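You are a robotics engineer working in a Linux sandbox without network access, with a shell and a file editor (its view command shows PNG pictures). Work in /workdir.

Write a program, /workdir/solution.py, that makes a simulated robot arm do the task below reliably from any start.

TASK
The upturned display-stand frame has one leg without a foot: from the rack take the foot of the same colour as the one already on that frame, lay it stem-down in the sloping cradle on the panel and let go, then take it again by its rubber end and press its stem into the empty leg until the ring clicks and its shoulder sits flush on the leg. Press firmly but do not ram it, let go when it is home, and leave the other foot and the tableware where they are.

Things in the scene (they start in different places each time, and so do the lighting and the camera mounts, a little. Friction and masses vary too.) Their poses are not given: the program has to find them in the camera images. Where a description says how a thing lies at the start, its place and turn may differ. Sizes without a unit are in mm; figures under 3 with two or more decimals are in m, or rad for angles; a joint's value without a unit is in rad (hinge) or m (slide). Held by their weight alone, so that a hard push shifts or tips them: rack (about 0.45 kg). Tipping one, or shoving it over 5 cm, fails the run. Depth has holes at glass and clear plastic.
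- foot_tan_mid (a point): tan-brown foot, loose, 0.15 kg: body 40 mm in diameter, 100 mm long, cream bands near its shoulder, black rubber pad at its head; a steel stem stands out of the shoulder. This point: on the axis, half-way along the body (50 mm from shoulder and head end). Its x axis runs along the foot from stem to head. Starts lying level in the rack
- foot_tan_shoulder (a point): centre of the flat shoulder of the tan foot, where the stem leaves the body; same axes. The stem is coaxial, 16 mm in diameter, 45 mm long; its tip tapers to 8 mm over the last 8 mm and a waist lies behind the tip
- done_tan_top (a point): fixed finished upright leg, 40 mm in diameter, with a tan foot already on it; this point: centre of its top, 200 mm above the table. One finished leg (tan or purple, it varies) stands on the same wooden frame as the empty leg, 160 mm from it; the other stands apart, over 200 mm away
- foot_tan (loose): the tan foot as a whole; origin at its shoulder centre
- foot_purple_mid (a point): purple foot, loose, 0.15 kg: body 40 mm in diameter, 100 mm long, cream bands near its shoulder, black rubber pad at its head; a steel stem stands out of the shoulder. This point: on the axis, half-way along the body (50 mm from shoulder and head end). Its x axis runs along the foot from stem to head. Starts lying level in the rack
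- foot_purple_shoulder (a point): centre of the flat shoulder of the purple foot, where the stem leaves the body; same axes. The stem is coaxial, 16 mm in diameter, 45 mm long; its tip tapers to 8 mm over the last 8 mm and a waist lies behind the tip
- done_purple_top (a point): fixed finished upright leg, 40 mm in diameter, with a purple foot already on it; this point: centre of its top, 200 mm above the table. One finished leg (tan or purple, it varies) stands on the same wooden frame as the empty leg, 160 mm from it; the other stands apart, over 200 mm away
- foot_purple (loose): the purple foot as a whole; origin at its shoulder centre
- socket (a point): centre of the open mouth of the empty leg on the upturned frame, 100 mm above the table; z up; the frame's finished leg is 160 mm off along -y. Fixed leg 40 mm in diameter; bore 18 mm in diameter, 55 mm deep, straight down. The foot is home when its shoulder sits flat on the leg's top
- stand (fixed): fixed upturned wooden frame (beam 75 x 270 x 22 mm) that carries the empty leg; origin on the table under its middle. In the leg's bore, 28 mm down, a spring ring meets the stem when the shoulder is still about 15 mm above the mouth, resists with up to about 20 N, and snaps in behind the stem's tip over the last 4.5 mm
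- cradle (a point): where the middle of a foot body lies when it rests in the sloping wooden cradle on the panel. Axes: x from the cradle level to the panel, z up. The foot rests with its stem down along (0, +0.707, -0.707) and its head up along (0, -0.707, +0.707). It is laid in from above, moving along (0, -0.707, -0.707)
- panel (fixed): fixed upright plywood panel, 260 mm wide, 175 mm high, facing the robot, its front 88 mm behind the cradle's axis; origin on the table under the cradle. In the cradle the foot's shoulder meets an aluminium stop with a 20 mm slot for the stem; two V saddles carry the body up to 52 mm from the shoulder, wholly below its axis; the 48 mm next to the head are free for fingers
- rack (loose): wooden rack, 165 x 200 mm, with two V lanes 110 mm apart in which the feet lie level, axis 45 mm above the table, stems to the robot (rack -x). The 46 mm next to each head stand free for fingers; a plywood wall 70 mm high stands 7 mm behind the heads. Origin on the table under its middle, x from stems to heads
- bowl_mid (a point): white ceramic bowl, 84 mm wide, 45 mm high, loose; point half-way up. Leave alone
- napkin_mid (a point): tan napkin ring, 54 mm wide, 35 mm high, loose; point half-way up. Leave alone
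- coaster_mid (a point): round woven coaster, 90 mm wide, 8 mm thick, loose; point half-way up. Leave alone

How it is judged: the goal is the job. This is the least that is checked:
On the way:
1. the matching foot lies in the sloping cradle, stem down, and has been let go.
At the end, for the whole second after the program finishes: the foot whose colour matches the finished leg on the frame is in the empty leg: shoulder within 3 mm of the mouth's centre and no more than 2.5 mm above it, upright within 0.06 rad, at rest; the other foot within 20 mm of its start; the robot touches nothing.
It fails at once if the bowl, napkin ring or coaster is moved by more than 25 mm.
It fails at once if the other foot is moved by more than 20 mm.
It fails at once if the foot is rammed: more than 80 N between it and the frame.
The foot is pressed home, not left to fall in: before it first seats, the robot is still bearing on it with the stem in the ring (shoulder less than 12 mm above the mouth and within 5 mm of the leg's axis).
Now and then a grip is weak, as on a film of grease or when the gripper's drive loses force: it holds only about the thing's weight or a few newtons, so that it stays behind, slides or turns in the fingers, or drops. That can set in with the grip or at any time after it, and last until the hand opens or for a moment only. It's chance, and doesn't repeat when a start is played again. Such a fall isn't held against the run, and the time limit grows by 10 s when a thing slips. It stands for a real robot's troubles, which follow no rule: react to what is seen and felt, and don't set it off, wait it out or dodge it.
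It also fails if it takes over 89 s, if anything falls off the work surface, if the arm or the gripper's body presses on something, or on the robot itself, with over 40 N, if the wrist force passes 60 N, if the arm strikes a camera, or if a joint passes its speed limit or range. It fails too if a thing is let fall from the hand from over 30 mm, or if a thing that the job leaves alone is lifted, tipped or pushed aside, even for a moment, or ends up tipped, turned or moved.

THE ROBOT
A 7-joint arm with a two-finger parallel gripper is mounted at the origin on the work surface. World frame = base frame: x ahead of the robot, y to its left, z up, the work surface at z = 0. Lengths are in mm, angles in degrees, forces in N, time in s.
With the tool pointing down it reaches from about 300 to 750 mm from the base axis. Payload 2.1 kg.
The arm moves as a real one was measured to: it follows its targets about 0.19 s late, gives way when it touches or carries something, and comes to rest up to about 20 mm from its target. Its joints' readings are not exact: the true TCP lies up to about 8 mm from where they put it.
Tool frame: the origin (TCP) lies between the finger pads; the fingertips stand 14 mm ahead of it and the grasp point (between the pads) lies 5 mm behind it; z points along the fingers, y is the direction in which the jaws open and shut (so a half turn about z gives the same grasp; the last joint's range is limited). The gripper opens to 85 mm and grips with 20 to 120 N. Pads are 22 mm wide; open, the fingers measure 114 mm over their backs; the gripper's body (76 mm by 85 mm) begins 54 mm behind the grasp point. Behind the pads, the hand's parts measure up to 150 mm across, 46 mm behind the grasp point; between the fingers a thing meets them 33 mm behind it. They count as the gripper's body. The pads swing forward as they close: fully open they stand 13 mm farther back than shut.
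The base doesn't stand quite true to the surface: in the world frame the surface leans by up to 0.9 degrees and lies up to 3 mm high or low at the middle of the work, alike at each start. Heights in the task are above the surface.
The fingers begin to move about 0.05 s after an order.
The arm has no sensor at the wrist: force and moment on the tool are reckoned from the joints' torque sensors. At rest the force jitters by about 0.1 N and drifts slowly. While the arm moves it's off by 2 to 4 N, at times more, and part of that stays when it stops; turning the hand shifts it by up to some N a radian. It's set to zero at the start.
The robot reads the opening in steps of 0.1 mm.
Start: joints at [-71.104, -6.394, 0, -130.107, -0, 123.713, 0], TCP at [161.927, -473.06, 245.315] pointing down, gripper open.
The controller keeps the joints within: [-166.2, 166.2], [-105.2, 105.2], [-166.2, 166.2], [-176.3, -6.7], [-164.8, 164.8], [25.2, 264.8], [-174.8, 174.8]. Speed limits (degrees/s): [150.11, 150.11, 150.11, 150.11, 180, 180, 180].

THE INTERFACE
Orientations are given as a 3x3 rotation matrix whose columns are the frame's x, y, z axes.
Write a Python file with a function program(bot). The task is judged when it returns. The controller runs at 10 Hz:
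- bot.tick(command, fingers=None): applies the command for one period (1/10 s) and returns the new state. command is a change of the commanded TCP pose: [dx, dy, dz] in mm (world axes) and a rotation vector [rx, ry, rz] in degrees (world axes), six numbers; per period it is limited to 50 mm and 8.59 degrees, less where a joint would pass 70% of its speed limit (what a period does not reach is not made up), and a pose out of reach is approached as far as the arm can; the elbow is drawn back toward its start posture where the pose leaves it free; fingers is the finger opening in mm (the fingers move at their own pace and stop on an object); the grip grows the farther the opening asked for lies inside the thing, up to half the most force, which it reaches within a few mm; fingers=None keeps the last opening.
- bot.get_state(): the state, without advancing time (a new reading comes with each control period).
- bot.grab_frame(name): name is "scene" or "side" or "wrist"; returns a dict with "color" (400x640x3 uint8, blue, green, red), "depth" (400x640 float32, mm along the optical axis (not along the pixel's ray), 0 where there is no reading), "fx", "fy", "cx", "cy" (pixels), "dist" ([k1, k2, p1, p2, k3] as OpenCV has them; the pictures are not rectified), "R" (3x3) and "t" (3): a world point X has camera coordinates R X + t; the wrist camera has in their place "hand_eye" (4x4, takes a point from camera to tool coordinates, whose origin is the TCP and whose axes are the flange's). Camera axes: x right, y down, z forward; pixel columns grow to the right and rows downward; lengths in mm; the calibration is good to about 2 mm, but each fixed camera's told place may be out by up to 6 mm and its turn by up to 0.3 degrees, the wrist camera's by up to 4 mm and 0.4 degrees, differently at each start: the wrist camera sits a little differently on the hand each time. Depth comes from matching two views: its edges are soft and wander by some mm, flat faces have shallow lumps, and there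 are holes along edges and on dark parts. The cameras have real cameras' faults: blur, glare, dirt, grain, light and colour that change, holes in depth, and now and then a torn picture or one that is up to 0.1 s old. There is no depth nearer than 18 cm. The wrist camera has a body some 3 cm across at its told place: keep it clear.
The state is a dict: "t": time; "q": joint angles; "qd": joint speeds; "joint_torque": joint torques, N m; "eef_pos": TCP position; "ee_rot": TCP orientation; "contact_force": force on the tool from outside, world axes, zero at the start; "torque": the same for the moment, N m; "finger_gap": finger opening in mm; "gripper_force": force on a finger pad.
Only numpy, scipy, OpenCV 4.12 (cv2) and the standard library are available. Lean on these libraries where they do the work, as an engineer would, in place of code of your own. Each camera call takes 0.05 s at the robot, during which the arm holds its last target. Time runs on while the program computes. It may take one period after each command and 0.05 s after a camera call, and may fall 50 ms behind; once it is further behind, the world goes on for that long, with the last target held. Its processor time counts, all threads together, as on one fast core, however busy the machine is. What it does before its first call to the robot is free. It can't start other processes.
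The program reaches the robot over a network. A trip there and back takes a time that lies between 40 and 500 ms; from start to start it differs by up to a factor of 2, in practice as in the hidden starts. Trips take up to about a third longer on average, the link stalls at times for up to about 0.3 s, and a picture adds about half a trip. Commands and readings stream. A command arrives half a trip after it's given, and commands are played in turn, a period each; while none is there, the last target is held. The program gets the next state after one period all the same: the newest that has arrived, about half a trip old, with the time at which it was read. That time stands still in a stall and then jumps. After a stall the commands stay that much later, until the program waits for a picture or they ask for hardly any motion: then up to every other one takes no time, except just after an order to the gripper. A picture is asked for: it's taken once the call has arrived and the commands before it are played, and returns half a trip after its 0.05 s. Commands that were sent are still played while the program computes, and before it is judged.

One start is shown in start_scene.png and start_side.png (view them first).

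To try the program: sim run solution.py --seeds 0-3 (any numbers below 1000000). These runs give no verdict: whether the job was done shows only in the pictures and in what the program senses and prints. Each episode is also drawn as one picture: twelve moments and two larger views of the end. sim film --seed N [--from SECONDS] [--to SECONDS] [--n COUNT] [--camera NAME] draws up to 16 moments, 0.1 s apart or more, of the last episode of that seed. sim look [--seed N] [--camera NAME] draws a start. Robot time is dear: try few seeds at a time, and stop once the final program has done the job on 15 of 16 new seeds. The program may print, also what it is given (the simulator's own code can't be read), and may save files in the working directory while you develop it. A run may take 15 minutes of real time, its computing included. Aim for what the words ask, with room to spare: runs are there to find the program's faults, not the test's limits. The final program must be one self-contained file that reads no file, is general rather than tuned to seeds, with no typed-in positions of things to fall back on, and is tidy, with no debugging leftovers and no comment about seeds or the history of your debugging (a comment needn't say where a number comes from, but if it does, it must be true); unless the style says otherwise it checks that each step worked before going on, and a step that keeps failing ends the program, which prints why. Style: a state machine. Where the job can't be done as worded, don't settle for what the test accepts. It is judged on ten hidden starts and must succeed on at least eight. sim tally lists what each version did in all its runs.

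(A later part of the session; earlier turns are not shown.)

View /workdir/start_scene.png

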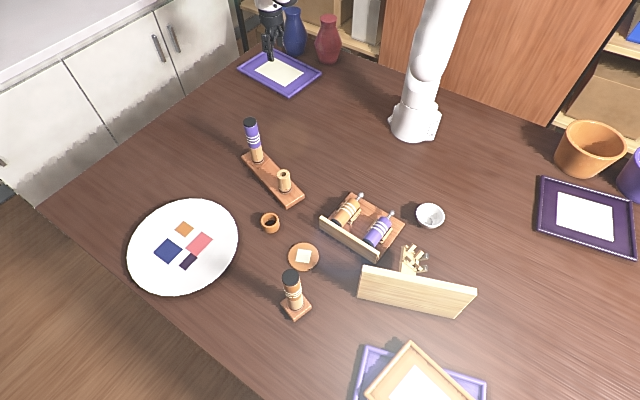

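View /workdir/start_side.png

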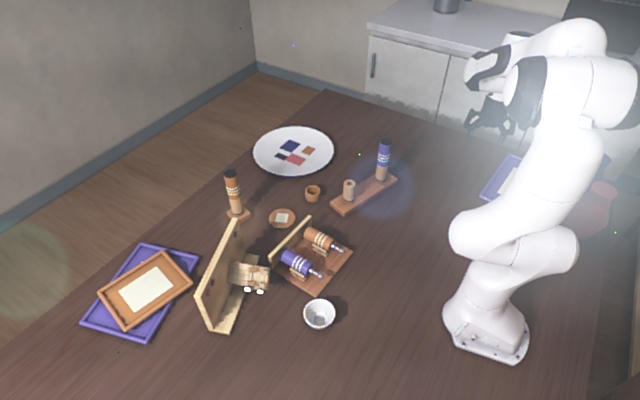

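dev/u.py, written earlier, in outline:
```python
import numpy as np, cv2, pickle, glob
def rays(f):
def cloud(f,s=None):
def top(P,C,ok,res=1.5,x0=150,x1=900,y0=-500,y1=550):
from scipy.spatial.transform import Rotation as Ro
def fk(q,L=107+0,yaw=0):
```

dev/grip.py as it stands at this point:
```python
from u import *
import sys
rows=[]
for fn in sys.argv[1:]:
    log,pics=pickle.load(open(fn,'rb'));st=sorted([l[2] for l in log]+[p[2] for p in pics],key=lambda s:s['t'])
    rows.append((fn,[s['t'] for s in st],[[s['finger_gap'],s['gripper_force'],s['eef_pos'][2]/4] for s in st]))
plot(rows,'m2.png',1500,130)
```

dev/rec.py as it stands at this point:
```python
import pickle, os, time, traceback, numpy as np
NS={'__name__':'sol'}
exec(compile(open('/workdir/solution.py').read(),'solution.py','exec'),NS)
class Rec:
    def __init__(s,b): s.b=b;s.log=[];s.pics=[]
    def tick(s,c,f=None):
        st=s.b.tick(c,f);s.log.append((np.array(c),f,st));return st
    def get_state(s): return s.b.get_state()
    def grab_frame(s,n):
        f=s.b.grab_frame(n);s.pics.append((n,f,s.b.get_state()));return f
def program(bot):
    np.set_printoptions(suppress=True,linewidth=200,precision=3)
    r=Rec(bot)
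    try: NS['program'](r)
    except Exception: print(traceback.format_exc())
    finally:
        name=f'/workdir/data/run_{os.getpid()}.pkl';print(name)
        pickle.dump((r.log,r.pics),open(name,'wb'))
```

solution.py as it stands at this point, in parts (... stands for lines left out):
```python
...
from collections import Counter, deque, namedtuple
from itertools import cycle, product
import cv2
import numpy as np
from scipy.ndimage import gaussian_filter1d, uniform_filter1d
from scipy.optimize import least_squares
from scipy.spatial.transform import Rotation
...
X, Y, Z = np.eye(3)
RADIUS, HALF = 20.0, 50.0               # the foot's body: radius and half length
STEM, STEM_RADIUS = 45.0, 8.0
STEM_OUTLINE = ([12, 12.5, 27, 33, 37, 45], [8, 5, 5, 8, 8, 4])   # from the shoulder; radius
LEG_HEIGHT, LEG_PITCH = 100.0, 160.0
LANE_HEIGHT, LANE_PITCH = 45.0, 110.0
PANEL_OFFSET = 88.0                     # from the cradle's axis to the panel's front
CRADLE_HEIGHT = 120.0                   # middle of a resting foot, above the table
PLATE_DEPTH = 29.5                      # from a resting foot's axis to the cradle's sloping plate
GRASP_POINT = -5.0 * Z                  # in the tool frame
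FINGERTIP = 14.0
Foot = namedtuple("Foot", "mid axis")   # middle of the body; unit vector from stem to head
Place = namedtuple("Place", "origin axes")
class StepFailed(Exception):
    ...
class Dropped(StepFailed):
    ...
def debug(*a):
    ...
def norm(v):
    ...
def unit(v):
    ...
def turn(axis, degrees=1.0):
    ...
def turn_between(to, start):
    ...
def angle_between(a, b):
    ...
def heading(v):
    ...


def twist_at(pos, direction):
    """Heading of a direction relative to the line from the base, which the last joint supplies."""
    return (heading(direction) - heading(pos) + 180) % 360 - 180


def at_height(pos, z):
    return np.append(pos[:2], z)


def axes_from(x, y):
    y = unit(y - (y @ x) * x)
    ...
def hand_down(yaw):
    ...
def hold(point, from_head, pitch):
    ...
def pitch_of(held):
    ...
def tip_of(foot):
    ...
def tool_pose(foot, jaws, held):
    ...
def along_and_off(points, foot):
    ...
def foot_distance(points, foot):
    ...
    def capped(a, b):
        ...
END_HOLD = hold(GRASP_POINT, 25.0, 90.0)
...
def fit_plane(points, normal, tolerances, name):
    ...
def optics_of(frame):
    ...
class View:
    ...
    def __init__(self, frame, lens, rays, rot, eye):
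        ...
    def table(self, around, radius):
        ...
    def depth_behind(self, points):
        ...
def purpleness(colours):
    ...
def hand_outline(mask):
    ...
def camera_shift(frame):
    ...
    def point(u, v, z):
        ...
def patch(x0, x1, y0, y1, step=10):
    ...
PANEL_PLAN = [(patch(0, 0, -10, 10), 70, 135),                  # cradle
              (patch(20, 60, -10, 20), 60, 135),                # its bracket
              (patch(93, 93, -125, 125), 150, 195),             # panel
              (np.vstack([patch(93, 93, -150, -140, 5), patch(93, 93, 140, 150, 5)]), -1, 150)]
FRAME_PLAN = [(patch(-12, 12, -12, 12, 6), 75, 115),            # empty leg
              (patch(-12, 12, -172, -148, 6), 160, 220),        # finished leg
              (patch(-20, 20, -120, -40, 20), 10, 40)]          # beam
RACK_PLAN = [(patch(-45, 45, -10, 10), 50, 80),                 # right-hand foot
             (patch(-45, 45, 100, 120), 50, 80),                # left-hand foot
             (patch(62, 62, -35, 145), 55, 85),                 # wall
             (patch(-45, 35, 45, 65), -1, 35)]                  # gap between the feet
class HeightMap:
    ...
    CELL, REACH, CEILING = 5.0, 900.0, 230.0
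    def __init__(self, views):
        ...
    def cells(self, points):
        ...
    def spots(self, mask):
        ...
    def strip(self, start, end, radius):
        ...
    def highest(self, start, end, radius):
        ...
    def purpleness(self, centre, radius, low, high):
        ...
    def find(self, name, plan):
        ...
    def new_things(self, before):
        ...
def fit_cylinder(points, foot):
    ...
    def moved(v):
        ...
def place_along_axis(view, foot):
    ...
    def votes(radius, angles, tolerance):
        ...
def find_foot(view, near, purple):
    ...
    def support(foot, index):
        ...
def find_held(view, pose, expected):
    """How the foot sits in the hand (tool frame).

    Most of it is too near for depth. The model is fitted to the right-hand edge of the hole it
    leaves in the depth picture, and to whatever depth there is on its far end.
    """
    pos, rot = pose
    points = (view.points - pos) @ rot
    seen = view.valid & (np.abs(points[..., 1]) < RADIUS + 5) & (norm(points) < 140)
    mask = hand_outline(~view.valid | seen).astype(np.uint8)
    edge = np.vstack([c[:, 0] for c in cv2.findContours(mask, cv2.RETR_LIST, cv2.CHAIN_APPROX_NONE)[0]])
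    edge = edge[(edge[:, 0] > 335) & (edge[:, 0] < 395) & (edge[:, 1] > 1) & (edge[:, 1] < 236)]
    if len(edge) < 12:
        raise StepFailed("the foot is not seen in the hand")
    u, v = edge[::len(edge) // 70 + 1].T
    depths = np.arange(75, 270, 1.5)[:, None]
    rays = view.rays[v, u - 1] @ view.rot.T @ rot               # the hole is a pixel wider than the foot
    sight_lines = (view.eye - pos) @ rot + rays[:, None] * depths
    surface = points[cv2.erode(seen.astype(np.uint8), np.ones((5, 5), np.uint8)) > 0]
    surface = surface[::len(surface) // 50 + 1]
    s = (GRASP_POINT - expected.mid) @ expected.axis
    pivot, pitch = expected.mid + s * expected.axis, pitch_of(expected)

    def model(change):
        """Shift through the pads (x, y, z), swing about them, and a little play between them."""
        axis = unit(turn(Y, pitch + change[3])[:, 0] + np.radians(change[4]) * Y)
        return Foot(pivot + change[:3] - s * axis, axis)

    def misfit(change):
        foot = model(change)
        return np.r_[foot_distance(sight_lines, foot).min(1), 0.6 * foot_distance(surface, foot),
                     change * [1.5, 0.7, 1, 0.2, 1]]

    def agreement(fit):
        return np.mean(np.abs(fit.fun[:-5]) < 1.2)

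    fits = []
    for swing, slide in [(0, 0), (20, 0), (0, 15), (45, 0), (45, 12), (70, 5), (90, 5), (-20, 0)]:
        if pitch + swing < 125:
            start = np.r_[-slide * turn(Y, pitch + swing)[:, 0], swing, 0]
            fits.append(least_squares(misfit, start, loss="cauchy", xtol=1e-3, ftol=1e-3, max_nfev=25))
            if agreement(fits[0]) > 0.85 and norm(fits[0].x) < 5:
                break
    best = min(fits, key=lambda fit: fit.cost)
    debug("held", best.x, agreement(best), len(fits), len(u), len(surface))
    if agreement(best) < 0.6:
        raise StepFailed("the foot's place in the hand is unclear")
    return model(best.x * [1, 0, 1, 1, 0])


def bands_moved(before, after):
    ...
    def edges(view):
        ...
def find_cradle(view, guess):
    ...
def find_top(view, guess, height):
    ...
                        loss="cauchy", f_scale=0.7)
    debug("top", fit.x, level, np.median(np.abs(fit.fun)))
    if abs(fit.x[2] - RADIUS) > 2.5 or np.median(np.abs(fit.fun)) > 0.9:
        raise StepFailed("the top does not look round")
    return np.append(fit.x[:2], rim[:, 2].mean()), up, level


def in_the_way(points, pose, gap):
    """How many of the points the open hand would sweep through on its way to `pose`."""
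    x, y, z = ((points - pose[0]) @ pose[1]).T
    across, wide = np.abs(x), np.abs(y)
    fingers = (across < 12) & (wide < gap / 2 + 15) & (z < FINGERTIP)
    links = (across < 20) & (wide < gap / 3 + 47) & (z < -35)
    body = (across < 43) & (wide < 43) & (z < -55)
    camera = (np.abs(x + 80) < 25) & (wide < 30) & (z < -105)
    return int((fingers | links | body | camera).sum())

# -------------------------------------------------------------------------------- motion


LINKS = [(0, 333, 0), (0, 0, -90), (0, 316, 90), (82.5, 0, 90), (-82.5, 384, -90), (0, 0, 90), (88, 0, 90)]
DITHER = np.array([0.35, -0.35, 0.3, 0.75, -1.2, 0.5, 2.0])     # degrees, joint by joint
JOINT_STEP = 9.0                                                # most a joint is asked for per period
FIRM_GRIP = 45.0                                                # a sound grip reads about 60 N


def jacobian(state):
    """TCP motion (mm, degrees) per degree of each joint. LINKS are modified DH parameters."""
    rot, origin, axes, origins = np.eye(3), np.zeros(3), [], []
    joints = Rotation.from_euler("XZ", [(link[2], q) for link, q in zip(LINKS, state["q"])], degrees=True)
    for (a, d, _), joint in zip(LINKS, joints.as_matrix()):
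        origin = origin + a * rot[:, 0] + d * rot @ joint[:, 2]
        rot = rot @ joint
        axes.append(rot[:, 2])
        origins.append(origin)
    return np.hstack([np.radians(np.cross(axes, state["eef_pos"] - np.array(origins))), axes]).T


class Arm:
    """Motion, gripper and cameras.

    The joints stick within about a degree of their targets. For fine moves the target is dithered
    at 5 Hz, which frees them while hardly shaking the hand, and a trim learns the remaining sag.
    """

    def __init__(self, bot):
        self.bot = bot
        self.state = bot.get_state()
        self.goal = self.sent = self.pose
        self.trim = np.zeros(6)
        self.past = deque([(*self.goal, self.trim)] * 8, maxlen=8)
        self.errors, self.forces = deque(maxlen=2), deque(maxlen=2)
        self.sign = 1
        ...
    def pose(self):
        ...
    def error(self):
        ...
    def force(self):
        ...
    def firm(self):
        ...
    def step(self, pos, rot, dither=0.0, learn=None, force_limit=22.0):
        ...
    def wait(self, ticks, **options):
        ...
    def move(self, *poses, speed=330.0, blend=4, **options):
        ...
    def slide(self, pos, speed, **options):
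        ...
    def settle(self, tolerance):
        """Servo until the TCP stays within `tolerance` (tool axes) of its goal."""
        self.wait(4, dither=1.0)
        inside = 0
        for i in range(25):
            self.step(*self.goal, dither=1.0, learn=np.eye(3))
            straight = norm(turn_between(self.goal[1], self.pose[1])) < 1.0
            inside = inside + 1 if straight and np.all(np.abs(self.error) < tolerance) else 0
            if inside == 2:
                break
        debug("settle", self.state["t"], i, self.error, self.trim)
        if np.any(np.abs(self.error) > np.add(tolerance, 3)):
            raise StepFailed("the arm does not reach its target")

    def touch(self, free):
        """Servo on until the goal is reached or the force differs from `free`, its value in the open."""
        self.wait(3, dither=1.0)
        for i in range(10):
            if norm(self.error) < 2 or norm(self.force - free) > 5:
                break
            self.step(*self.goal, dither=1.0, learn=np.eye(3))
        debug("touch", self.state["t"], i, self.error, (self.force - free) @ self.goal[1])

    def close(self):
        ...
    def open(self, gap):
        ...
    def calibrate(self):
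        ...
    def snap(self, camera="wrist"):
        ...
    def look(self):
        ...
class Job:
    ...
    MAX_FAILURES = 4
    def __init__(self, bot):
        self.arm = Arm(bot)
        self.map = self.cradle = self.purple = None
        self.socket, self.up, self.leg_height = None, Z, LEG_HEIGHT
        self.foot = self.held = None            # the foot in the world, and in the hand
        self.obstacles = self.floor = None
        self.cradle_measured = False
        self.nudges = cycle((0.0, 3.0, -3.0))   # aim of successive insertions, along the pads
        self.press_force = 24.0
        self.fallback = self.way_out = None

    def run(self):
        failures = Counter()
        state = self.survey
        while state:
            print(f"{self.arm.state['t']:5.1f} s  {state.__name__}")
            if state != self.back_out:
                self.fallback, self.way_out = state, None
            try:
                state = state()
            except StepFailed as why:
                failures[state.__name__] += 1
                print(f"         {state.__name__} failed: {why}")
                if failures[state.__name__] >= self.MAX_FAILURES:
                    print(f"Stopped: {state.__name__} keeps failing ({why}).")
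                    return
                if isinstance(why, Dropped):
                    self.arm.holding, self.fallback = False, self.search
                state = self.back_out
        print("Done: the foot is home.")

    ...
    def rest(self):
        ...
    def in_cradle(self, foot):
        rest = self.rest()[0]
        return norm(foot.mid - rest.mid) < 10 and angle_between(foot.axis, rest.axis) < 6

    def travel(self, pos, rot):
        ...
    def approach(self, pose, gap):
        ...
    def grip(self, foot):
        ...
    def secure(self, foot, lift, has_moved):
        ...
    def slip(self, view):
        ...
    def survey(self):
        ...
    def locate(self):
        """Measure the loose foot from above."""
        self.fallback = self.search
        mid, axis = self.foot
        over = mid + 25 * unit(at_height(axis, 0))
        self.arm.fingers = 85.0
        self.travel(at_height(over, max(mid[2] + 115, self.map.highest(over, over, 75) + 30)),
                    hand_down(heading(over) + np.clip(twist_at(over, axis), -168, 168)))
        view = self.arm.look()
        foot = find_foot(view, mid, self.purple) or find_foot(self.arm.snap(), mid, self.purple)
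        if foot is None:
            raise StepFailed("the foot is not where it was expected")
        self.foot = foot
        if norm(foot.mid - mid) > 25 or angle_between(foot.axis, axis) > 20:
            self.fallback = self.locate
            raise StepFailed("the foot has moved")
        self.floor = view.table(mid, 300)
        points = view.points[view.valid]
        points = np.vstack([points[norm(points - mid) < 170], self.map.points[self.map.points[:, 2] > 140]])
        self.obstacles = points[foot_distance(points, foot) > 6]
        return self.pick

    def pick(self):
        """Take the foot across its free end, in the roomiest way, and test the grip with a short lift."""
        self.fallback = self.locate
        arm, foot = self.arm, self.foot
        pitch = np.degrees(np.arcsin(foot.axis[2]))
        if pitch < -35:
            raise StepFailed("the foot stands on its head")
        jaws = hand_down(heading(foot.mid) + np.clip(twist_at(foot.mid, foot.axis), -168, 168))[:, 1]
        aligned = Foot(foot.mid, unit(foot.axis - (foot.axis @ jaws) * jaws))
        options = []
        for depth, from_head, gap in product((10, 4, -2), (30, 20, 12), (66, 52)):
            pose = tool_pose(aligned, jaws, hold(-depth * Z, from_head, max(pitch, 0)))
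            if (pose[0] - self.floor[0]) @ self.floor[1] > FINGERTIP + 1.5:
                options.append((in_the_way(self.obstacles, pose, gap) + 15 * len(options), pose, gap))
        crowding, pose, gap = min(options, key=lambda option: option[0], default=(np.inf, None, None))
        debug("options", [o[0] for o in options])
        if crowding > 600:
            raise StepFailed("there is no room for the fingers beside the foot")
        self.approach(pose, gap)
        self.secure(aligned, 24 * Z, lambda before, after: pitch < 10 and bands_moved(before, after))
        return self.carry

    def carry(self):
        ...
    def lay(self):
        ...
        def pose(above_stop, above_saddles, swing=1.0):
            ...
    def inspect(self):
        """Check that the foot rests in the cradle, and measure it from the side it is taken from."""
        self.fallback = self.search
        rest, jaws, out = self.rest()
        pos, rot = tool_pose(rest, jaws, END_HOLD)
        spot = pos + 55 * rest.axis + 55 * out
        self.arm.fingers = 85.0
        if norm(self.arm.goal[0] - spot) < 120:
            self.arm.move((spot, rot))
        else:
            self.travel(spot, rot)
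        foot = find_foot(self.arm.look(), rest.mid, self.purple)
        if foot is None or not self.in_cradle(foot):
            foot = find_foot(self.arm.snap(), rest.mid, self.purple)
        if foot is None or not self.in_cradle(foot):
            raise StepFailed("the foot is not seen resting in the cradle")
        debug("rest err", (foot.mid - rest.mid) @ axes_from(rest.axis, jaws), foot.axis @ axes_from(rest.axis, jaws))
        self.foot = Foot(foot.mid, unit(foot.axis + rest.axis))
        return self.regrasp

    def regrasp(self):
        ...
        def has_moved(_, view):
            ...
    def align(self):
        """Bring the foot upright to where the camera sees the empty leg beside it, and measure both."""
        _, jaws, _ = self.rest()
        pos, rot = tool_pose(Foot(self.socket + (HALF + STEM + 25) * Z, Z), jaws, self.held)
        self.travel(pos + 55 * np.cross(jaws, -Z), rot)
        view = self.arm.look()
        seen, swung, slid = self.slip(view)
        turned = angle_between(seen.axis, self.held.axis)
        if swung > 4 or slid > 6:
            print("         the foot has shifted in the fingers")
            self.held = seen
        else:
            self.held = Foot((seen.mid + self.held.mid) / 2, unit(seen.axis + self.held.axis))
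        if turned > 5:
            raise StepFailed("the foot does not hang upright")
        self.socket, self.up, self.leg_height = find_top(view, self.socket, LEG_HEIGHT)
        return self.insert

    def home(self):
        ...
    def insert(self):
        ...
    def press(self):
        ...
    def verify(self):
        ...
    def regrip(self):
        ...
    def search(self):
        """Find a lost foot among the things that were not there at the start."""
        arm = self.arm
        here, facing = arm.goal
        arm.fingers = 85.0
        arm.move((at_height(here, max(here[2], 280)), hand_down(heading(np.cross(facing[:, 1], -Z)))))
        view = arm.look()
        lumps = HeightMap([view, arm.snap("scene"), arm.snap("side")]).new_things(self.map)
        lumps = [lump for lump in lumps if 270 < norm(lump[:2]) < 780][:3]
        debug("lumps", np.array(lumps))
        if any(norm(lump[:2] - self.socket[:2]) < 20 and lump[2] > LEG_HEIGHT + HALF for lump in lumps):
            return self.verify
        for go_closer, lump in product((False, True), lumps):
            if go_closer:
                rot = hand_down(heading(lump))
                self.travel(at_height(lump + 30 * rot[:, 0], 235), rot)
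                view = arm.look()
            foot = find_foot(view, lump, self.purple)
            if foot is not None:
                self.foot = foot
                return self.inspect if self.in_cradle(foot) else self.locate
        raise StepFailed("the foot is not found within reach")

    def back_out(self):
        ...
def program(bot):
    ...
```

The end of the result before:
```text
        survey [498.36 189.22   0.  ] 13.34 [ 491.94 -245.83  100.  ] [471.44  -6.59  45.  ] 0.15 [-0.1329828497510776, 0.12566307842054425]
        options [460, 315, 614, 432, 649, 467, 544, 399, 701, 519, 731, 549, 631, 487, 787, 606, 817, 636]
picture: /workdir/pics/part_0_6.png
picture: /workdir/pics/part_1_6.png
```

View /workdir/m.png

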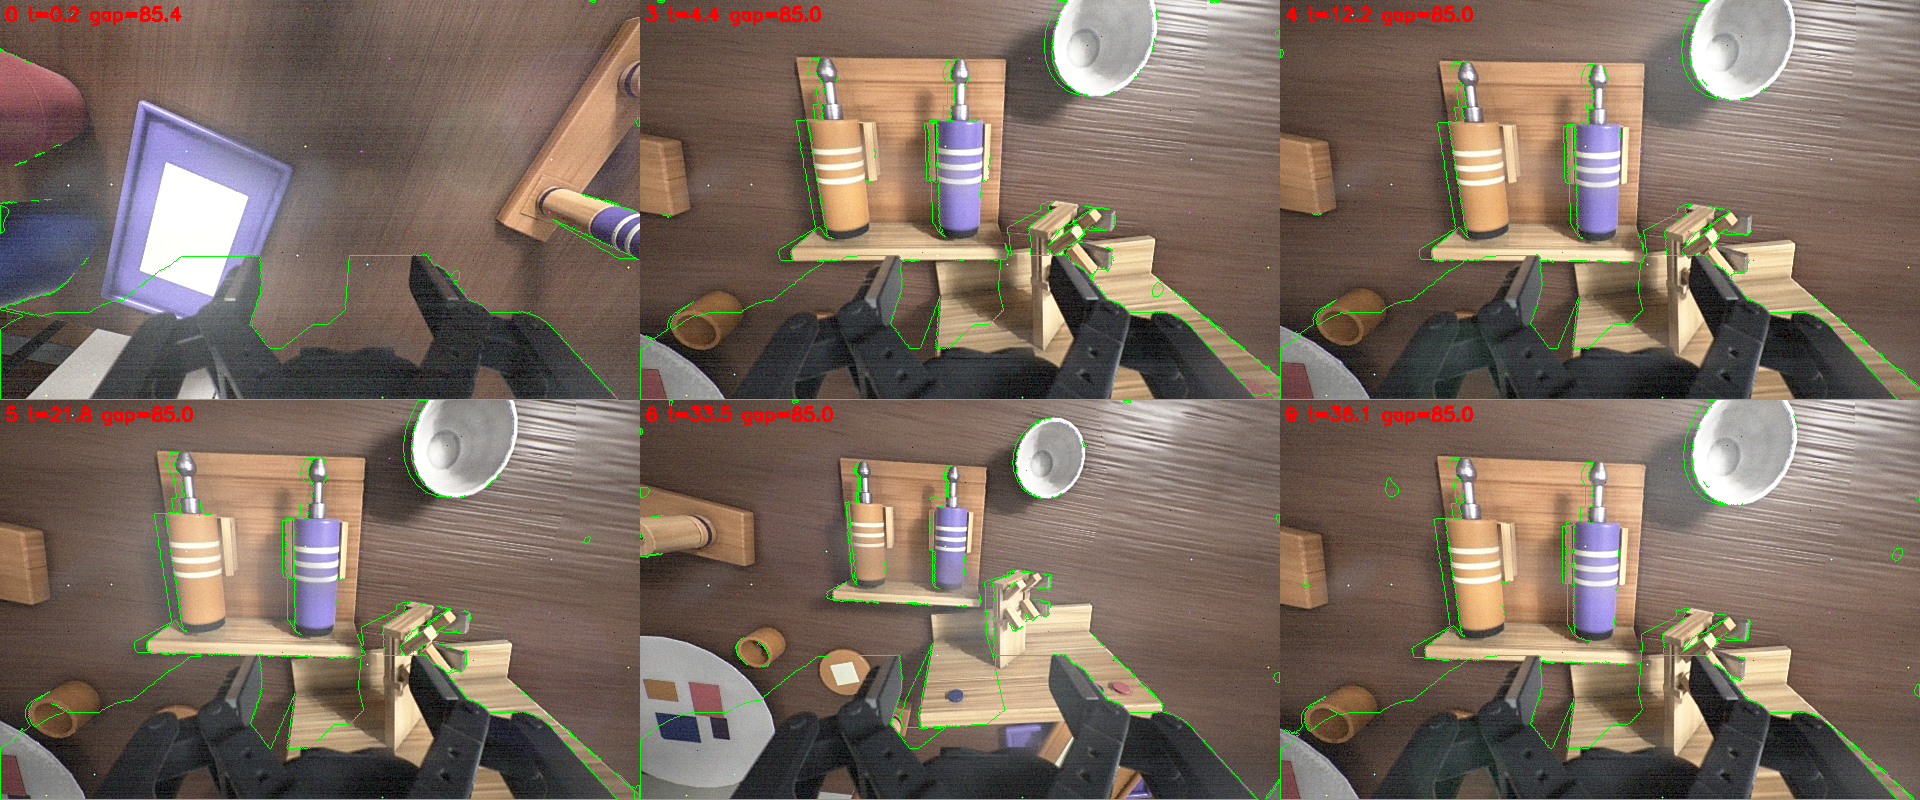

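```bash
cd /workdir; cat > dev/t_room.py <<'E'
from u import *
import sys;sys.path.insert(0,'.')
import solution as S
log,pics=pickle.load(open('data/run_14245.pkl','rb'));shift=S.camera_shift(pics[0][1]);o=S.optics_of(pics[0][1])
n,f,s=pics[3];m=f['hand_eye'];R=s['ee_rot'];v=S.View(f,*o,R@m[:3,:3],s['eef_pos']+R@(m[:3]@np.append(shift,1)))
p=v.points[v.valid]
for T in (7.0,7.5,9.5,19.2):
    s=[l[2] for l in log if l[2]['t']>T][0];q=(p-s['eef_pos'])@s['ee_rot'];print(T,s['finger_gap'],s['contact_force'])
    for z in range(-90,10,10):
        k=(abs(q[:,0])<20)&(q[:,2]>z)&(q[:,2]<z+10)&(q[:,1]<-35)
        print('  ',z,k.sum(),np.sort(-q[k,1])[[3]].round() if k.sum()>10 else '',end='')
    print()
E
python3 dev/t_room.py
```

```text
7.0 52.015 [-3.84 -2.07  2.97]
   -90 0    -80 0    -70 264 [76.]   -60 345 [62.]   -50 399 [58.]   -40 653 [67.]   -30 306 [78.]   -20 171 [88.]   -10 74 [88.]   0 23 [96.]
7.5 52.015 [-3.68 -4.98  0.29]
   -90 0    -80 235 [79.]   -70 361 [65.]   -60 425 [60.]   -50 653 [67.]   -40 306 [79.]   -30 193 [89.]   -20 81 [90.]   -10 23 [98.]   0 11 [120.]
9.5 52.015 [ -2.48 -11.19   1.73]
   -90 5    -80 329 [76.]   -70 491 [61.]   -60 426 [60.]   -50 604 [71.]   -40 292 [80.]   -30 116 [90.]   -20 68 [90.]   -10 15 [101.]   0 11 [120.]
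19.2 52.015 [ -3.57 -10.43   0.25]
   -90 5    -80 330 [76.]   -70 471 [61.]   -60 425 [60.]   -50 605 [71.]   -40 288 [80.]   -30 111 [90.]   -20 66 [90.]   -10 15 [101.]   0 12 [120.]
```

```bash
cd /workdir; cp out.txt out_4_11.txt; python3 - <<'E'
s=open('solution.py').read()
def rep(a,b):
    global s
    assert s.count(a)==1,(s.count(a),a)
    s=s.replace(a,b)
rep('''    mask = hand_outline(~view.valid | seen).astype(np.uint8)
''','''    # The hole is a pixel wider than the foot.
    mask = cv2.erode(hand_outline(~view.valid | seen).astype(np.uint8), np.ones((3, 3), np.uint8))
''')
rep("view.rays[v, u - 1] @ view.rot.T @ rot               # the hole is a pixel wider than the foot","view.rays[v, u] @ view.rot.T @ rot")
open('solution.py','w').write(s)
E
cat > dev/t_held3.py <<'E'
from u import *
import sys,time,re;sys.path.insert(0,'.')
import solution as S
S.debug=lambda *a:print(a[1],round(a[2],2),a[3],end=' ')
for blk in open('out_4_11.txt').read().split('seed ')[1:]:
    h=re.findall(r'in hand \[(.*?)\] \[(.*?)\]',blk)
    if len(h)!=2:continue
    log,pics=pickle.load(open(re.search(r'/workdir/data/run.*pkl',blk)[0],'rb'));shift=S.camera_shift(pics[0][1]);o=S.optics_of(pics[0][1])
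    for i,(n,f,s) in enumerate(pics):
        if n!='wrist' or s['finger_gap']>45 or s['eef_pos'][2]<160:continue
        m=f['hand_eye'];R=s['ee_rot'];v=S.View(f,*o,R@m[:3,:3],s['eef_pos']+R@(m[:3]@np.append(shift,1)))
        side=R[1,2]<-.4;g=h[0] if side else h[1];e=S.Foot(np.array(g[0].split(),float)*[1,0,1],S.unit(np.array(g[1].split(),float)*[1,0,1]))
        print('side' if side else 'end2' if R[1,2]<.4 else 'end1',blk[:2],end=' ');k=S.find_held(v,(s['eef_pos'],R),e);print(' tip',S.tip_of(k)-S.tip_of(e))
E
OMP_NUM_THREADS=1 python3 dev/t_held3.py | sort
cat > dev/t_set.py <<'E'
from u import *
import sys
rows=[]
for fn,a,b in(('14249',15,22),('14243',14.4,21.5),('16398',32,38)):
    log,pics=pickle.load(open(f'data/run_{fn}.pkl','rb'));L=[l for l in log if a<l[2]['t']<b];t=[l[2]['t'] for l in L]
    ref=[l[2] for l in L if l[2]['t']<b-2.6][-1]
    rows.append(('pos',t,np.clip([(l[2]['eef_pos']-ref['eef_pos'])@ref['ee_rot'] for l in L],-6,6)))
    rows.append(('rot',t,np.clip([Ro.from_matrix(l[2]['ee_rot']@ref['ee_rot'].T).as_rotvec(degrees=True) for l in L],-2,2)))
plot(rows,'m2.png',1200,150)
E
python3 dev/t_set.py
```

View /workdir/m2.png

```text
end1 9: [ 0.1   0.87  0.54 -0.34 -0.  ] 1.0 1  tip [-0.61  0.    0.54]
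end2 10 [-0.15 -0.4   0.48 -0.94 -1.  ] 0.77 4  tip [-2.13  0.    0.46]
end2 11 [-0.33 -0.42  0.71 -1.83 -0.54] 0.87 1  tip [-4.18  0.    0.69]
end2 4: [ 0.34  1.04  0.66 -0.9   0.36] 0.8 4  tip [-1.54  0.    0.67]
end2 5: [ 0.29  0.75  0.19 -1.05  0.2 ] 0.96 1  tip [-1.91  0.    0.2 ]
end2 7: [ 0.07  0.83  2.09 -2.49  0.08] 0.86 1  tip [-5.16  0.    2.02]
end2 8: [ 0.01 -0.02 -0.27 -1.36 -0.9 ] 0.82 4  tip [-2.83  0.   -0.27]
end2 9: [ 0.31  0.72  0.87 -0.64 -0.07] 0.78 4  tip [-1.03  0.    0.87]
side 10 [ 0.77  0.18 -0.34 -1.59  1.18] 0.98 1  tip [ 0.81  0.   -3.5 ]
side 10 [ 0.94  0.28 -0.08 -2.2   1.17] 1.0 1  tip [ 1.03  0.   -4.44]
side 11 [ 0.57  0.25 -0.19 -1.31  0.79] 0.98 1  tip [ 0.6   0.   -2.81]
side 11 [ 0.72  0.21 -0.12 -1.47  0.74] 0.96 1  tip [ 0.76  0.   -3.05]
side 4: [ 0.32  0.77 -0.12 -1.72  1.55] 1.0 1  tip [ 0.37  0.   -3.53]
side 5: [ 0.21  0.2  -0.19 -1.16  1.19] 0.98 1  tip [ 0.24  0.   -2.52]
side 7: [ 0.84  0.58 -0.44 -1.14 -0.55] 0.99 1  tip [ 0.88  0.   -2.78]
side 8: [ 1.61  0.79 -0.23 -0.17 -0.77] 0.98 1  tip [ 1.62  0.   -0.58]
side 8: [ 1.94  0.86 -0.11 -0.89 -0.76] 1.0 1  tip [ 1.97  0.   -1.93]
side 9: [ 1.38  0.79 -0.21 -0.21  1.62] 0.99 1  tip [ 1.39  0.   -0.62]
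side 9: [ 1.77  0.62  0.04 -1.51  1.27] 1.0 1  tip [ 1.81  0.   -2.97]
```

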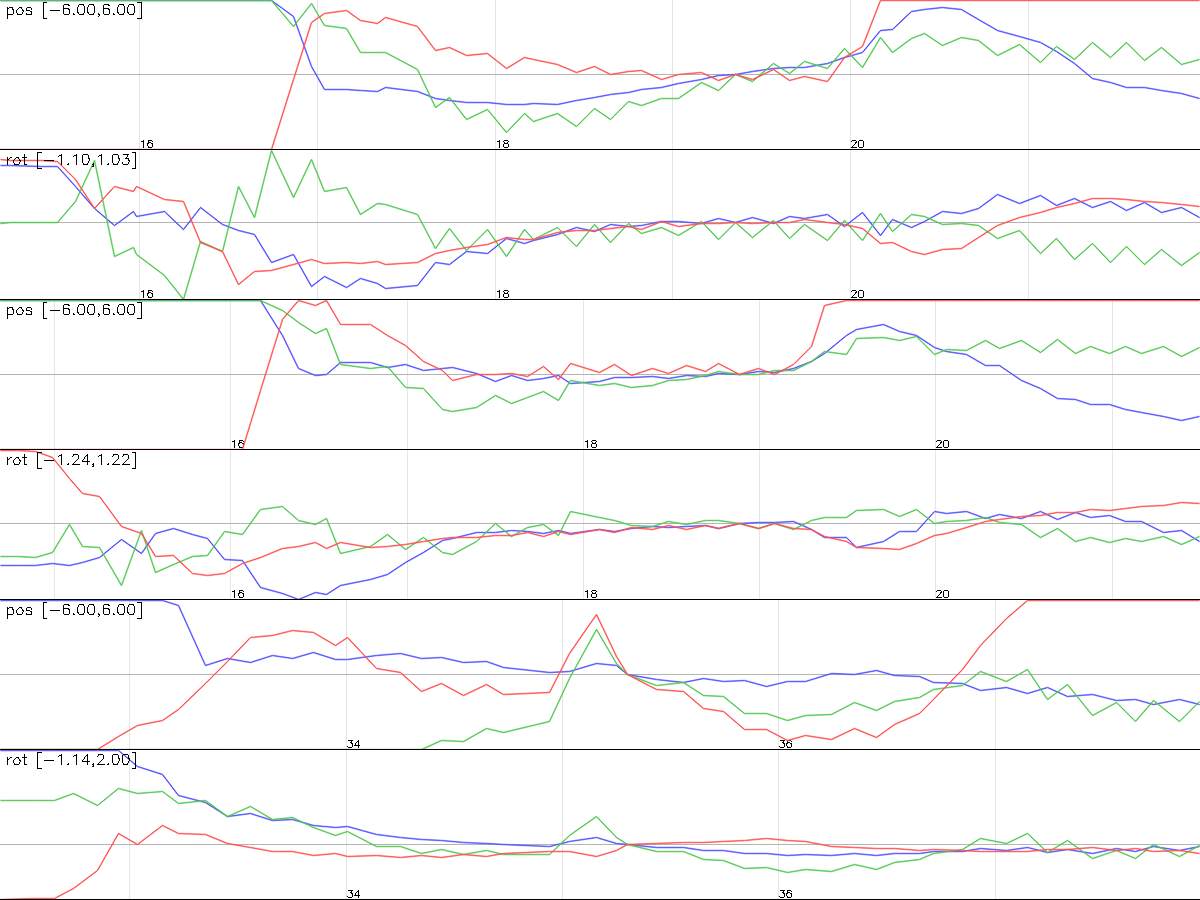

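```bash
cd /workdir; python3 - <<'E'
s=open('solution.py').read()
def rep(a,b):
    global s
    assert s.count(a)==1,(s.count(a),a)
    s=s.replace(a,b)
def between(a,b,new):
    global s
    i=s.index(a);j=s.index(b,i)
    s=s[:i]+new+s[j:]
rep("agreement(fits[0]) > 0.85","agreement(fits[0]) > 0.75")
between("def in_the_way","# ------",'''def in_the_way(points, pose, gap):
    """How many of the points the open hand would sweep through on its way in to `pose`."""
    x, y, z = ((points - pose[0]) @ pose[1]).T
    across, wide = np.abs(x), np.abs(y)
    fingers = (across < 12) & (wide < gap / 2 + 15) & (z < FINGERTIP)
    links = (across < 22) & (wide < (gap / 3 + 54) * np.interp(z, (-45, -15), (1, 0.6))) & (z < -28)
    body = (across < 48) & (wide < 50) & (z < -52)
    camera = (np.abs(x + 80) < 25) & (wide < 30) & (z < -105)
    return int((fingers | links | body | camera).sum())


def choose_grasp(foot, jaws, obstacles, table):
    """TCP pose and opening for a grasp across the foot's head end.

    An upright, deep grasp near the middle is best; it leans, rises or narrows where room is short.
    """
    pitch = max(np.degrees(np.arcsin(foot.axis[2])), 0)
    floor, up = table

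    def drawback(lean, depth, from_head, gap):
        return 2 * abs(lean) + 5 * (10 - depth) + 4 * (30 - from_head) + (66 - gap)

    best, least = None, 400
    options = product((0, 12, -12, 22, -22, 32, -32), (10, 4, -2), (30, 20, 12), (66, 52))
    for option in sorted(options, key=lambda option: drawback(*option)):
        lean, depth, from_head, gap = option
        if drawback(*option) >= least:
            break
        pos, rot = tool_pose(foot, turn(foot.axis, lean) @ jaws, hold(-depth * Z, from_head, pitch))
        lowest = (pos + FINGERTIP * rot[:, 2] - floor) @ up - (gap / 2 + 8) * abs(rot[:, 1] @ up)
        if lowest > 1.5:
            cost = drawback(*option) + sum(in_the_way(obstacles, (pos + rise * Z, rot), gap) for rise in (0, 35))
            if cost < least:
                best, least = ((pos, rot), gap), cost
                chosen = option
    if best is None:
        raise StepFailed("there is no room for the fingers beside the foot")
    debug("grasp", chosen, least)
    return best

''')
between("        pitch = np.degrees(np.arcsin(foot.axis[2]))\n        if pitch","    def carry",'''        if foot.axis[2] < -0.6:
            raise StepFailed("the foot stands on its head")
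        jaws = hand_down(reachable_yaw(foot))[:, 1]
        foot = Foot(foot.mid, axes_from(jaws, foot.axis)[:, 1])
        self.approach(*choose_grasp(foot, jaws, self.obstacles, self.table))
        self.secure(foot, 24 * Z, lambda before, after: foot.axis[2] < 0.15 and bands_moved(before, after))
        return self.carry

''')
rep("arm, foot = self.arm, self.foot\n        if foot.axis","foot = self.foot\n        if foot.axis")
rep('''def at_height(''','''def reachable_yaw(foot):
    """The hand's yaw for a grasp across the foot, kept inside the last joint's range."""
    return heading(foot.mid) + np.clip(twist_at(foot.mid, foot.axis), -168, 168)


def at_height(''')
between("        over = mid + 25","        view = self.arm.look()",'''        over = mid + 40 * unit(at_height(axis, 0))
        level = max(mid[2] + 130, self.map.highest(over, over, 75) + 30)
        self.travel(at_height(over, level), hand_down(reachable_yaw(self.foot)))
''')
rep("self.floor = view","self.table = view")
rep("self.obstacles = self.floor","self.obstacles = self.table")
rep('''        points = np.vstack([points[norm(points - mid) < 170], self.map.points[self.map.points[:, 2] > 140]])
''','''        points = np.vstack([points, self.map.points[self.map.points[:, 2] > 110]])
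        points = points[norm(points[:, :2] - mid[:2]) < 120]
''')
rep('''        self.arm.fingers = 85.0
        if norm(self.arm.goal[0] - spot) < 120:
            self.arm.move((spot, rot))
        else:
            self.travel(spot, rot)
        foot = find_foot(self.arm.look(), rest.mid, self.purple)
        if foot is None or not self.in_cradle(foot):
            foot = find_foot(self.arm.snap(), rest.mid, self.purple)
        if foot is None or not self.in_cradle(foot):
            raise StepFailed("the foot is not seen resting in the cradle")
        debug("rest err", (foot.mid - rest.mid) @ axes_from(rest.axis, jaws), foot.axis @ axes_from(rest.axis, jaws))
        self.foot = Foot(foot.mid, unit(foot.axis + rest.axis))
        return self.regrasp
''','''        if norm(self.arm.goal[0] - spot) < 120:
            self.arm.move((spot, rot))
        else:
            self.travel(spot, rot)
        self.arm.fingers = 85.0
        for picture in (self.arm.look, self.arm.snap):
            foot = find_foot(picture(), rest.mid, self.purple)
            if foot is not None and self.in_cradle(foot):
                debug("rest err", (foot.mid - rest.mid) @ axes_from(rest.axis, jaws), foot.axis @ axes_from(rest.axis, jaws))
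                self.foot = Foot(foot.mid, rest.axis)
                return self.regrasp
        raise StepFailed("the foot is not seen resting in the cradle")
''')
rep("and angle_between(foot.axis, rest.axis) < 6","and abs(foot.axis @ rest.axis) > np.cos(np.radians(6))")
rep('''        arm.fingers = 85.0
        arm.move((at_height(here, max''','''        arm.move((at_height(here, max''')
rep("if swung > 4 or slid > 6:","if max(swung, slid) > (3 if self.arm.faltered else 6):")
rep('''                self.fallback, self.way_out = state, None
''','''                self.fallback, self.way_out = state, None
            trim = self.arm.trim
''')
rep('''                failures[state.__name__] += 1
''','''                self.arm.trim = trim        # what it learned while blocked is of no use
                failures[state.__name__] += 1
''')
rep("for i in range(10):\n            if norm(self.error) < 2 or norm(self.force - free) > 5:","for i in range(7):\n            if norm(self.error) < 2.5 or norm(self.force - free) > 4:")
rep("self.goal[1], self.pose[1])) < 1.0","self.goal[1], self.pose[1])) < 1.2")
open('solution.py','w').write(s)
E
cat > dev/fault.py <<'E'
# development harness: emulates a weak grip by overriding the finger order
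import pickle, os, json, traceback, builtins, numpy as np
NS={'__name__':'sol'}
exec(compile(open('/workdir/solution.py').read(),'solution.py','exec'),NS)
def claim():
    for i,f in enumerate(json.load(open('/workdir/dev/faults.json'))):
        try: os.mkdir(f'/workdir/dev/claim/{i}');return f
        except FileExistsError: pass
class Rec:
    def __init__(s,b,F): s.b=b;s.log=[];s.pics=[];s.F=F;s.n=None;s.done=False;s.g=39.7
    def say(s,*a):
        builtins.print(*a)
        if s.n is None and str(a[0]).endswith(' s  '+s.F['state']): s.n=0
    def tick(s,c,f=None):
        F=s.F
        if s.n is not None and not s.done:
            s.n+=1
            if s.n>F['after']:
                if f>45 or s.n>F['after']+F['ticks']: s.done=True
                else:
                    if s.n==F['after']+1: builtins.print('    >>> fault',s.b.get_state()['t'],s.b.get_state()['eef_pos'])
                    f=F['gap']
        st=s.b.tick(c,f);s.log.append((np.array(c),f,st));return st
    def get_state(s): return s.b.get_state()
    def grab_frame(s,n):
        f=s.b.grab_frame(n);s.pics.append((n,f,s.b.get_state()));return f
def program(bot):
    np.set_printoptions(suppress=True,linewidth=200,precision=3)
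    F=claim();print('FAULT',F);r=Rec(bot,F);NS['print']=r.say
    try: NS['program'](r)
    except Exception: print(traceback.format_exc())
    finally:
        name=f'/workdir/data/run_{os.getpid()}.pkl';print(name)
        pickle.dump((r.log,r.pics),open(name,'wb'))
E
cat > dev/f.sh <<'E'
cd /workdir; rm -rf dev/claim; mkdir dev/claim; echo "$2" > dev/faults.json
sim run dev/fault.py --seeds $1 > out.txt; grep -vE "survey \[|  shift \[|  press [0-9]|closed|settle|moving|in hand" out.txt;  python3 dev/grip.py $(grep -o "/workdir/data/run.*pkl" out.txt)
E
sim run dev/rec.py --seeds 6-6 | grep -vE "  press [0-9]"
bash dev/f.sh 18-21 '[{"state":"carry","after":18,"ticks":5,"gap":46},{"state":"align","after":16,"ticks":5,"gap":46},{"state":"carry","after":12,"ticks":999,"gap":39.85},{"state":"align","after":3,"ticks":999,"gap":39.85}]'
```

View /workdir/m2.png

```text
seed 6: ran (43.92 s, 1.06 s of it while the program computed)
  peaks (forces smoothed over 0.04 s; joint_speed as a share of its limit): {'wrist_N': 15.15, 'joint_speed': 0.69}
  printed:
      0.0 s  survey
        shift [-1.21 -0.12  2.67]
        survey [498.36 189.22   0.  ] 13.34 [ 491.94 -245.83  100.  ] [471.44  -6.59  45.  ] 0.15 [-0.1329828497510776, 0.12566307842054425]
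      0.9 s  locate
        foot [457.28  94.54  49.4 ] [0.99 0.12 0.  ] 0.95 0.12 4099
      4.3 s  pick
        grasp (22, 4, 30, 66) 75
        settle 6.22 5 [-1.16 -0.79 -2.04] [ 0.11  1.11  3.24  0.03 -0.37  0.  ]
        settle 8.51 9 [0.31 0.14 1.23] [ 1.52  0.36  0.16 -0.12 -0.38  0.06]
        closed 9.15 38.48 59.52
        in hand [-19.66  -0.49  -4.46] [ 1. -0. -0.]
        bands 0.99 0.99 -1
     10.5 s  carry
        cradle [491.59 187.71   5.04] -1.12 2122 12.86
        held [ 0.21  0.9  -0.05 -0.14  1.45] 0.99 1 67 0
        tip shift [ 0.21  0.   -0.33]
     14.2 s  lay
        settle 18.15 21 [-0.21  0.89  0.72] [-3.88 -0.57  8.59  1.02 -0.46  0.44]
        touch 19.74 0 [-7.45  0.68  6.2 ] [ 2.17 -2.54 -2.21]
     20.9 s  inspect
        moving [ 2.24 -5.29  0.51  0.48  0.02 -0.71]
        foot [494.51 188.65 126.16] [ 0.15 -0.69  0.71] 0.92 0.14 2320
        rest err [ 0.45 -1.34 -1.18] [1.   0.01 0.01]
     24.1 s  regrasp
        settle 26.71 14 [ 1.86 -1.5   1.03] [ 2.75 -0.05  0.59  0.09 -0.1  -0.41]
        settle 28.22 1 [-1.37  0.69  0.54] [ 0.99 -0.35  0.77  0.38 -0.48 -0.74]
        closed 28.81 38.68 60.7
        in hand [-0.64  0.24 20.35] [-0.  0. -1.]
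        held [-0.04  0.77  0.16 -0.36  0.24] 1.0 1 50 43
        tip shift [-0.78  0.    0.16]
     30.3 s  align
        held [ 0.13  0.71  0.51 -0.89  0.15] 0.83 1 52 49
        tip shift [-1.73  0.    0.5 ]
        top [ 486.53 -252.83   18.62] 99.3 0.25
     33.5 s  insert
        settle 36.12 14 [-0.01  0.18 -1.74] [-3.5   1.44  7.59 -0.07 -0.93 -0.11]
        entered 38.11 [ 0.97 -0.22 21.53] [ 1.33 -1.63  0.32]
     38.1 s  press
        pressed 39.52 [-0.24 -0.06 -1.18] [ -1.26   4.71 -26.43]
     40.4 s  verify
        top [ 486.11 -252.52   18.67] 198.95 0.19
             the shoulder is -0.3 mm above the leg
    Done: the foot is home.
    /workdir/data/run_24347.pkl
seed 6 drawn, picture: /workdir/pics/film_41_6.png
1 run
seed 18: ran (44.25 s, 1.37 s of it while the program computed)
  peaks (forces smoothed over 0.04 s; joint_speed as a share of its limit): {'wrist_N': 27.98, 'joint_speed': 0.53}
  printed:
    FAULT {'state': 'align', 'after': 3, 'ticks': 999, 'gap': 39.85}
      0.0 s  survey
      1.2 s  locate
        foot [486.17   1.19  49.97] [ 0.98 -0.22 -0.01] 0.94 0.07 3931
      4.9 s  pick
        grasp (0, 10, 30, 66) 4
             the grip did not hold
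        bands 0.99 0.99 -1
     11.6 s  carry
        cradle [519.68 164.74   7.34] -5.89 2018 3.38
        held [-0.11  0.53 -0.02 -0.69  0.93] 0.99 1 69 0
        tip shift [-0.09  0.   -1.44]
     15.2 s  lay
        touch 19.95 6 [-0.74  0.32  3.65] [-1.55  0.53 -2.1 ]
     21.0 s  inspect
        foot [520.65 157.26 127.72] [ 0.03 -0.71  0.7 ] 0.97 0.11 2457
        rest err [1.78 0.2  1.29] [1.   0.01 0.02]
     23.5 s  regrasp
        held [ 0.12  0.71  0.26 -0.83  0.36] 1.0 1 48 43
        tip shift [-1.64  0.    0.26]
     29.1 s  align
        >>> fault 29.425 [523.981 158.749 160.331]
        held [ 0.49  0.85 -0.1  -0.02  0.73] 0.84 1 46 48
        tip shift [ 0.44  0.   -0.1 ]
        top [ 449.65 -306.96   18.73] 99.23 0.25
     32.3 s  insert
        entered 36.84 [ 2.44 -1.27 18.72] [ 0.81 -0.07 -0.78]
     36.8 s  press
        pressed 39.76 [ 0.88 -1.21  0.57] [ -3.65   4.57 -24.28]
     40.8 s  verify
        top [ 449.58 -306.92   18.65] 198.88 0.39
             the shoulder is -0.4 mm above the leg
    Done: the foot is home.
    /workdir/data/run_25433.pkl
seed 19: ran (46.51 s, 1.8 s of it while the program computed)
  peaks (forces smoothed over 0.04 s; joint_speed as a share of its limit): {'wrist_N': 26.09, 'joint_speed': 0.59}
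  printed:
    FAULT {'state': 'carry', 'after': 12, 'ticks': 999, 'gap': 39.85}
      0.0 s  survey
      1.0 s  locate
        foot [482.32 -38.01  49.33] [ 1.    0.04 -0.01] 0.96 -0.14 3867
      4.5 s  pick
        grasp (0, 10, 30, 66) 3
        bands 0.96 0.96 -1
     10.2 s  carry
        >>> fault 11.3417 [502.435  -2.816 208.18 ]
        cradle [474.9  312.65   7.27] 12.69 2126 12.61
        held [-0.01  1.32  1.91 58.71  0.85] 0.98 8 47 38
        tip shift [ 55.74   0.   102.71]
             the foot has shifted in the fingers
             carry failed: the foot does not lie at the cradle's slope
     14.3 s  back_out
     14.3 s  carry
        held [ 0.    0.89  0.86 -0.06  0.35] 0.99 1 45 48
        tip shift [-0.1  0.   0.8]
     17.4 s  lay
        touch 22.44 6 [ 1.61 -0.69  1.86] [ 0.06 -0.99  0.56]
     23.4 s  inspect
        foot [471.97 323.5  128.39] [ 0.16 -0.7   0.7 ] 0.98 -0.13 2319
        rest err [1.72 1.05 0.16] [1.   0.   0.01]
     25.3 s  regrasp
        held [-0.04  0.21  0.3  -0.4  -0.38] 1.0 1 42 50
        tip shift [-0.89  0.    0.3 ]
     30.9 s  align
        held [ 0.09  0.98  0.93 -1.12  0.29] 0.8 1 45 47
        tip shift [-2.26  0.    0.92]
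        top [ 490.88 -323.78   18.79] 99.48 0.34
     34.5 s  insert
        entered 39.26 [ 1.11 -0.4  18.19] [ 0.93 -2.11  2.27]
     39.3 s  press
        pressed 41.97 [-0.01  0.24 -1.66] [ -4.15   2.05 -21.79]
     43.0 s  verify
        top [ 490.93 -324.38   18.81] 199.74 0.3
             the shoulder is 0.3 mm above the leg
    Done: the foot is home.
    /workdir/data/run_25435.pkl
seed 20: ran (82.59 s, 2.33 s of it while the program computed)
  peaks (forces smoothed over 0.04 s; joint_speed as a share of its limit): {'wrist_N': 27.22, 'joint_speed': 0.59}
  printed:
    FAULT {'state': 'align', 'after': 16, 'ticks': 5, 'gap': 46}
      0.0 s  survey
      1.4 s  locate
        foot [473.53   7.91  49.55] [0.99 0.13 0.  ] 0.95 0.15 3993
      5.0 s  pick
        grasp (0, 10, 30, 66) 4
        bands 0.98 0.98 -1
     10.7 s  carry
        cradle [538.71 210.31   6.65] 8.63 2134 14.42
        held [ 0.54  0.57 -0.17  0.43  0.79] 0.98 1 57 0
        tip shift [0.53 0.   0.71]
     14.3 s  lay
        touch 20.51 3 [-2.24 -1.01  6.44] [ 1.25 -2.78 -4.3 ]
     21.6 s  inspect
        foot [538.58 219.02 128.03] [ 0.18 -0.69  0.7 ] 0.95 0.15 2374
        rest err [ 2.01 -0.69 -0.07] [1.   0.   0.02]
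     24.4 s  regrasp
        held [-0.16  0.33  0.34 -0.27 -0.36] 1.0 1 48 44
        tip shift [-0.74  0.    0.34]
     32.3 s  align
        >>> fault 34.025 [500.381 -50.946 248.552]
             align failed: the foot is not seen in the hand
     35.6 s  back_out
     35.6 s  align
             align failed: the foot slipped out of the fingers
     35.8 s  back_out
     36.3 s  search
        lumps [[ 609.   -245.83   20.  ]]
        foot [ 599.59 -246.63   23.62] [ 0.65 -0.76  0.  ] 0.9 0.17 1306
     38.5 s  locate
        foot [ 601.72 -251.17   24.5 ] [ 0.65 -0.76  0.  ] 0.95 0.17 3701
     40.9 s  pick
        grasp (0, -2, 30, 66) 60
        bands 0.94 0.94 0
     47.1 s  carry
        held [ 0.    0.82 -0.24  0.26 -0.56] 0.98 1 64 0
        tip shift [0.  0.  0.3]
     50.7 s  lay
        touch 56.39 3 [-2.54  0.49  6.05] [-0.17 -3.   -3.08]
     57.4 s  inspect
        foot [538.19 219.5  127.31] [ 0.18 -0.69  0.7 ] 0.98 0.15 2349
        rest err [ 1.1  -0.44  0.04] [1.   0.   0.02]
     60.4 s  regrasp
        held [-0.17  0.42 -0.09 -0.21 -0.3 ] 1.0 1 44 49
        tip shift [-0.61  0.   -0.09]
     67.9 s  align
        held [-0.1   0.65  0.36 -0.47  0.13] 0.99 1 45 44
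        tip shift [-1.08  0.    0.36]
        top [ 444.27 -171.1    18.53] 99.26 0.32
     70.9 s  insert
        entered 75.58 [ 0.67 -0.26 18.69] [-1.14 -2.45  0.41]
     75.6 s  press
        pressed 77.78 [-0.24 -0.64 -2.07] [ -4.46   2.24 -23.8 ]
     78.8 s  verify
        top [ 443.91 -171.3    18.66] 199.03 0.27
             the shoulder is -0.2 mm above the leg
    Done: the foot is home.
    /workdir/data/run_25438.pkl
seed 21: ran (26.84 s, 1.67 s of it while the program computed)
  peaks (forces smoothed over 0.04 s; joint_speed as a share of its limit): {'wrist_N': 3.0, 'joint_speed': 0.64}
  printed:
    FAULT {'state': 'carry', 'after': 18, 'ticks': 5, 'gap': 46}
      0.0 s  survey
      1.3 s  locate
        foot [572.33   8.4   48.72] [ 1.    0.08 -0.01] 0.96 -0.17 4033
      5.1 s  pick
        grasp (0, 10, 30, 66) 5
        bands 0.99 0.99 -1
     10.9 s  carry
        >>> fault 12.7333 [499.28  149.399 230.464]
             carry failed: the foot slipped out of the fingers
     13.7 s  back_out
     14.2 s  search
        lumps [[ 437.67  432.13   20.  ]
     [-127.5  -666.89  117.06]
     [-615.   -240.     20.  ]]
        foot [439.8  420.4   27.27] [ 0.87 -0.49  0.  ] 0.96 -0.18 2152
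     17.2 s  locate
        foot [442.75 418.43  27.3 ] [ 0.88 -0.48 -0.  ] 0.95 -0.18 2793
     19.7 s  pick
             pick failed: there is no room for the fingers beside the foot
     19.7 s  back_out
     19.7 s  locate
        foot [442.87 418.29  27.36] [ 0.88 -0.48 -0.  ] 0.96 -0.18 2735
     21.5 s  pick
             pick failed: there is no room for the fingers beside the foot
     21.5 s  back_out
     21.5 s  locate
        foot [442.95 418.26  27.36] [ 0.88 -0.48 -0.  ] 0.93 -0.18 2797
     23.4 s  pick
             pick failed: there is no room for the fingers beside the foot
     23.4 s  back_out
     23.4 s  locate
        foot [442.6  418.48  27.37] [ 0.88 -0.48 -0.  ] 0.93 -0.17 2761
     25.2 s  pick
             pick failed: there is no room for the fingers beside the foot
    Stopped: pick keeps failing (there is no room for the fingers beside the foot).
    /workdir/data/run_25437.pkl
seed 18 drawn, picture: /workdir/pics/film_45_18.png
seed 19 drawn, picture: /workdir/pics/film_45_19.png
seed 20 drawn, picture: /workdir/pics/film_45_20.png
seed 21 drawn, picture: /workdir/pics/film_45_21.png
4 run
```

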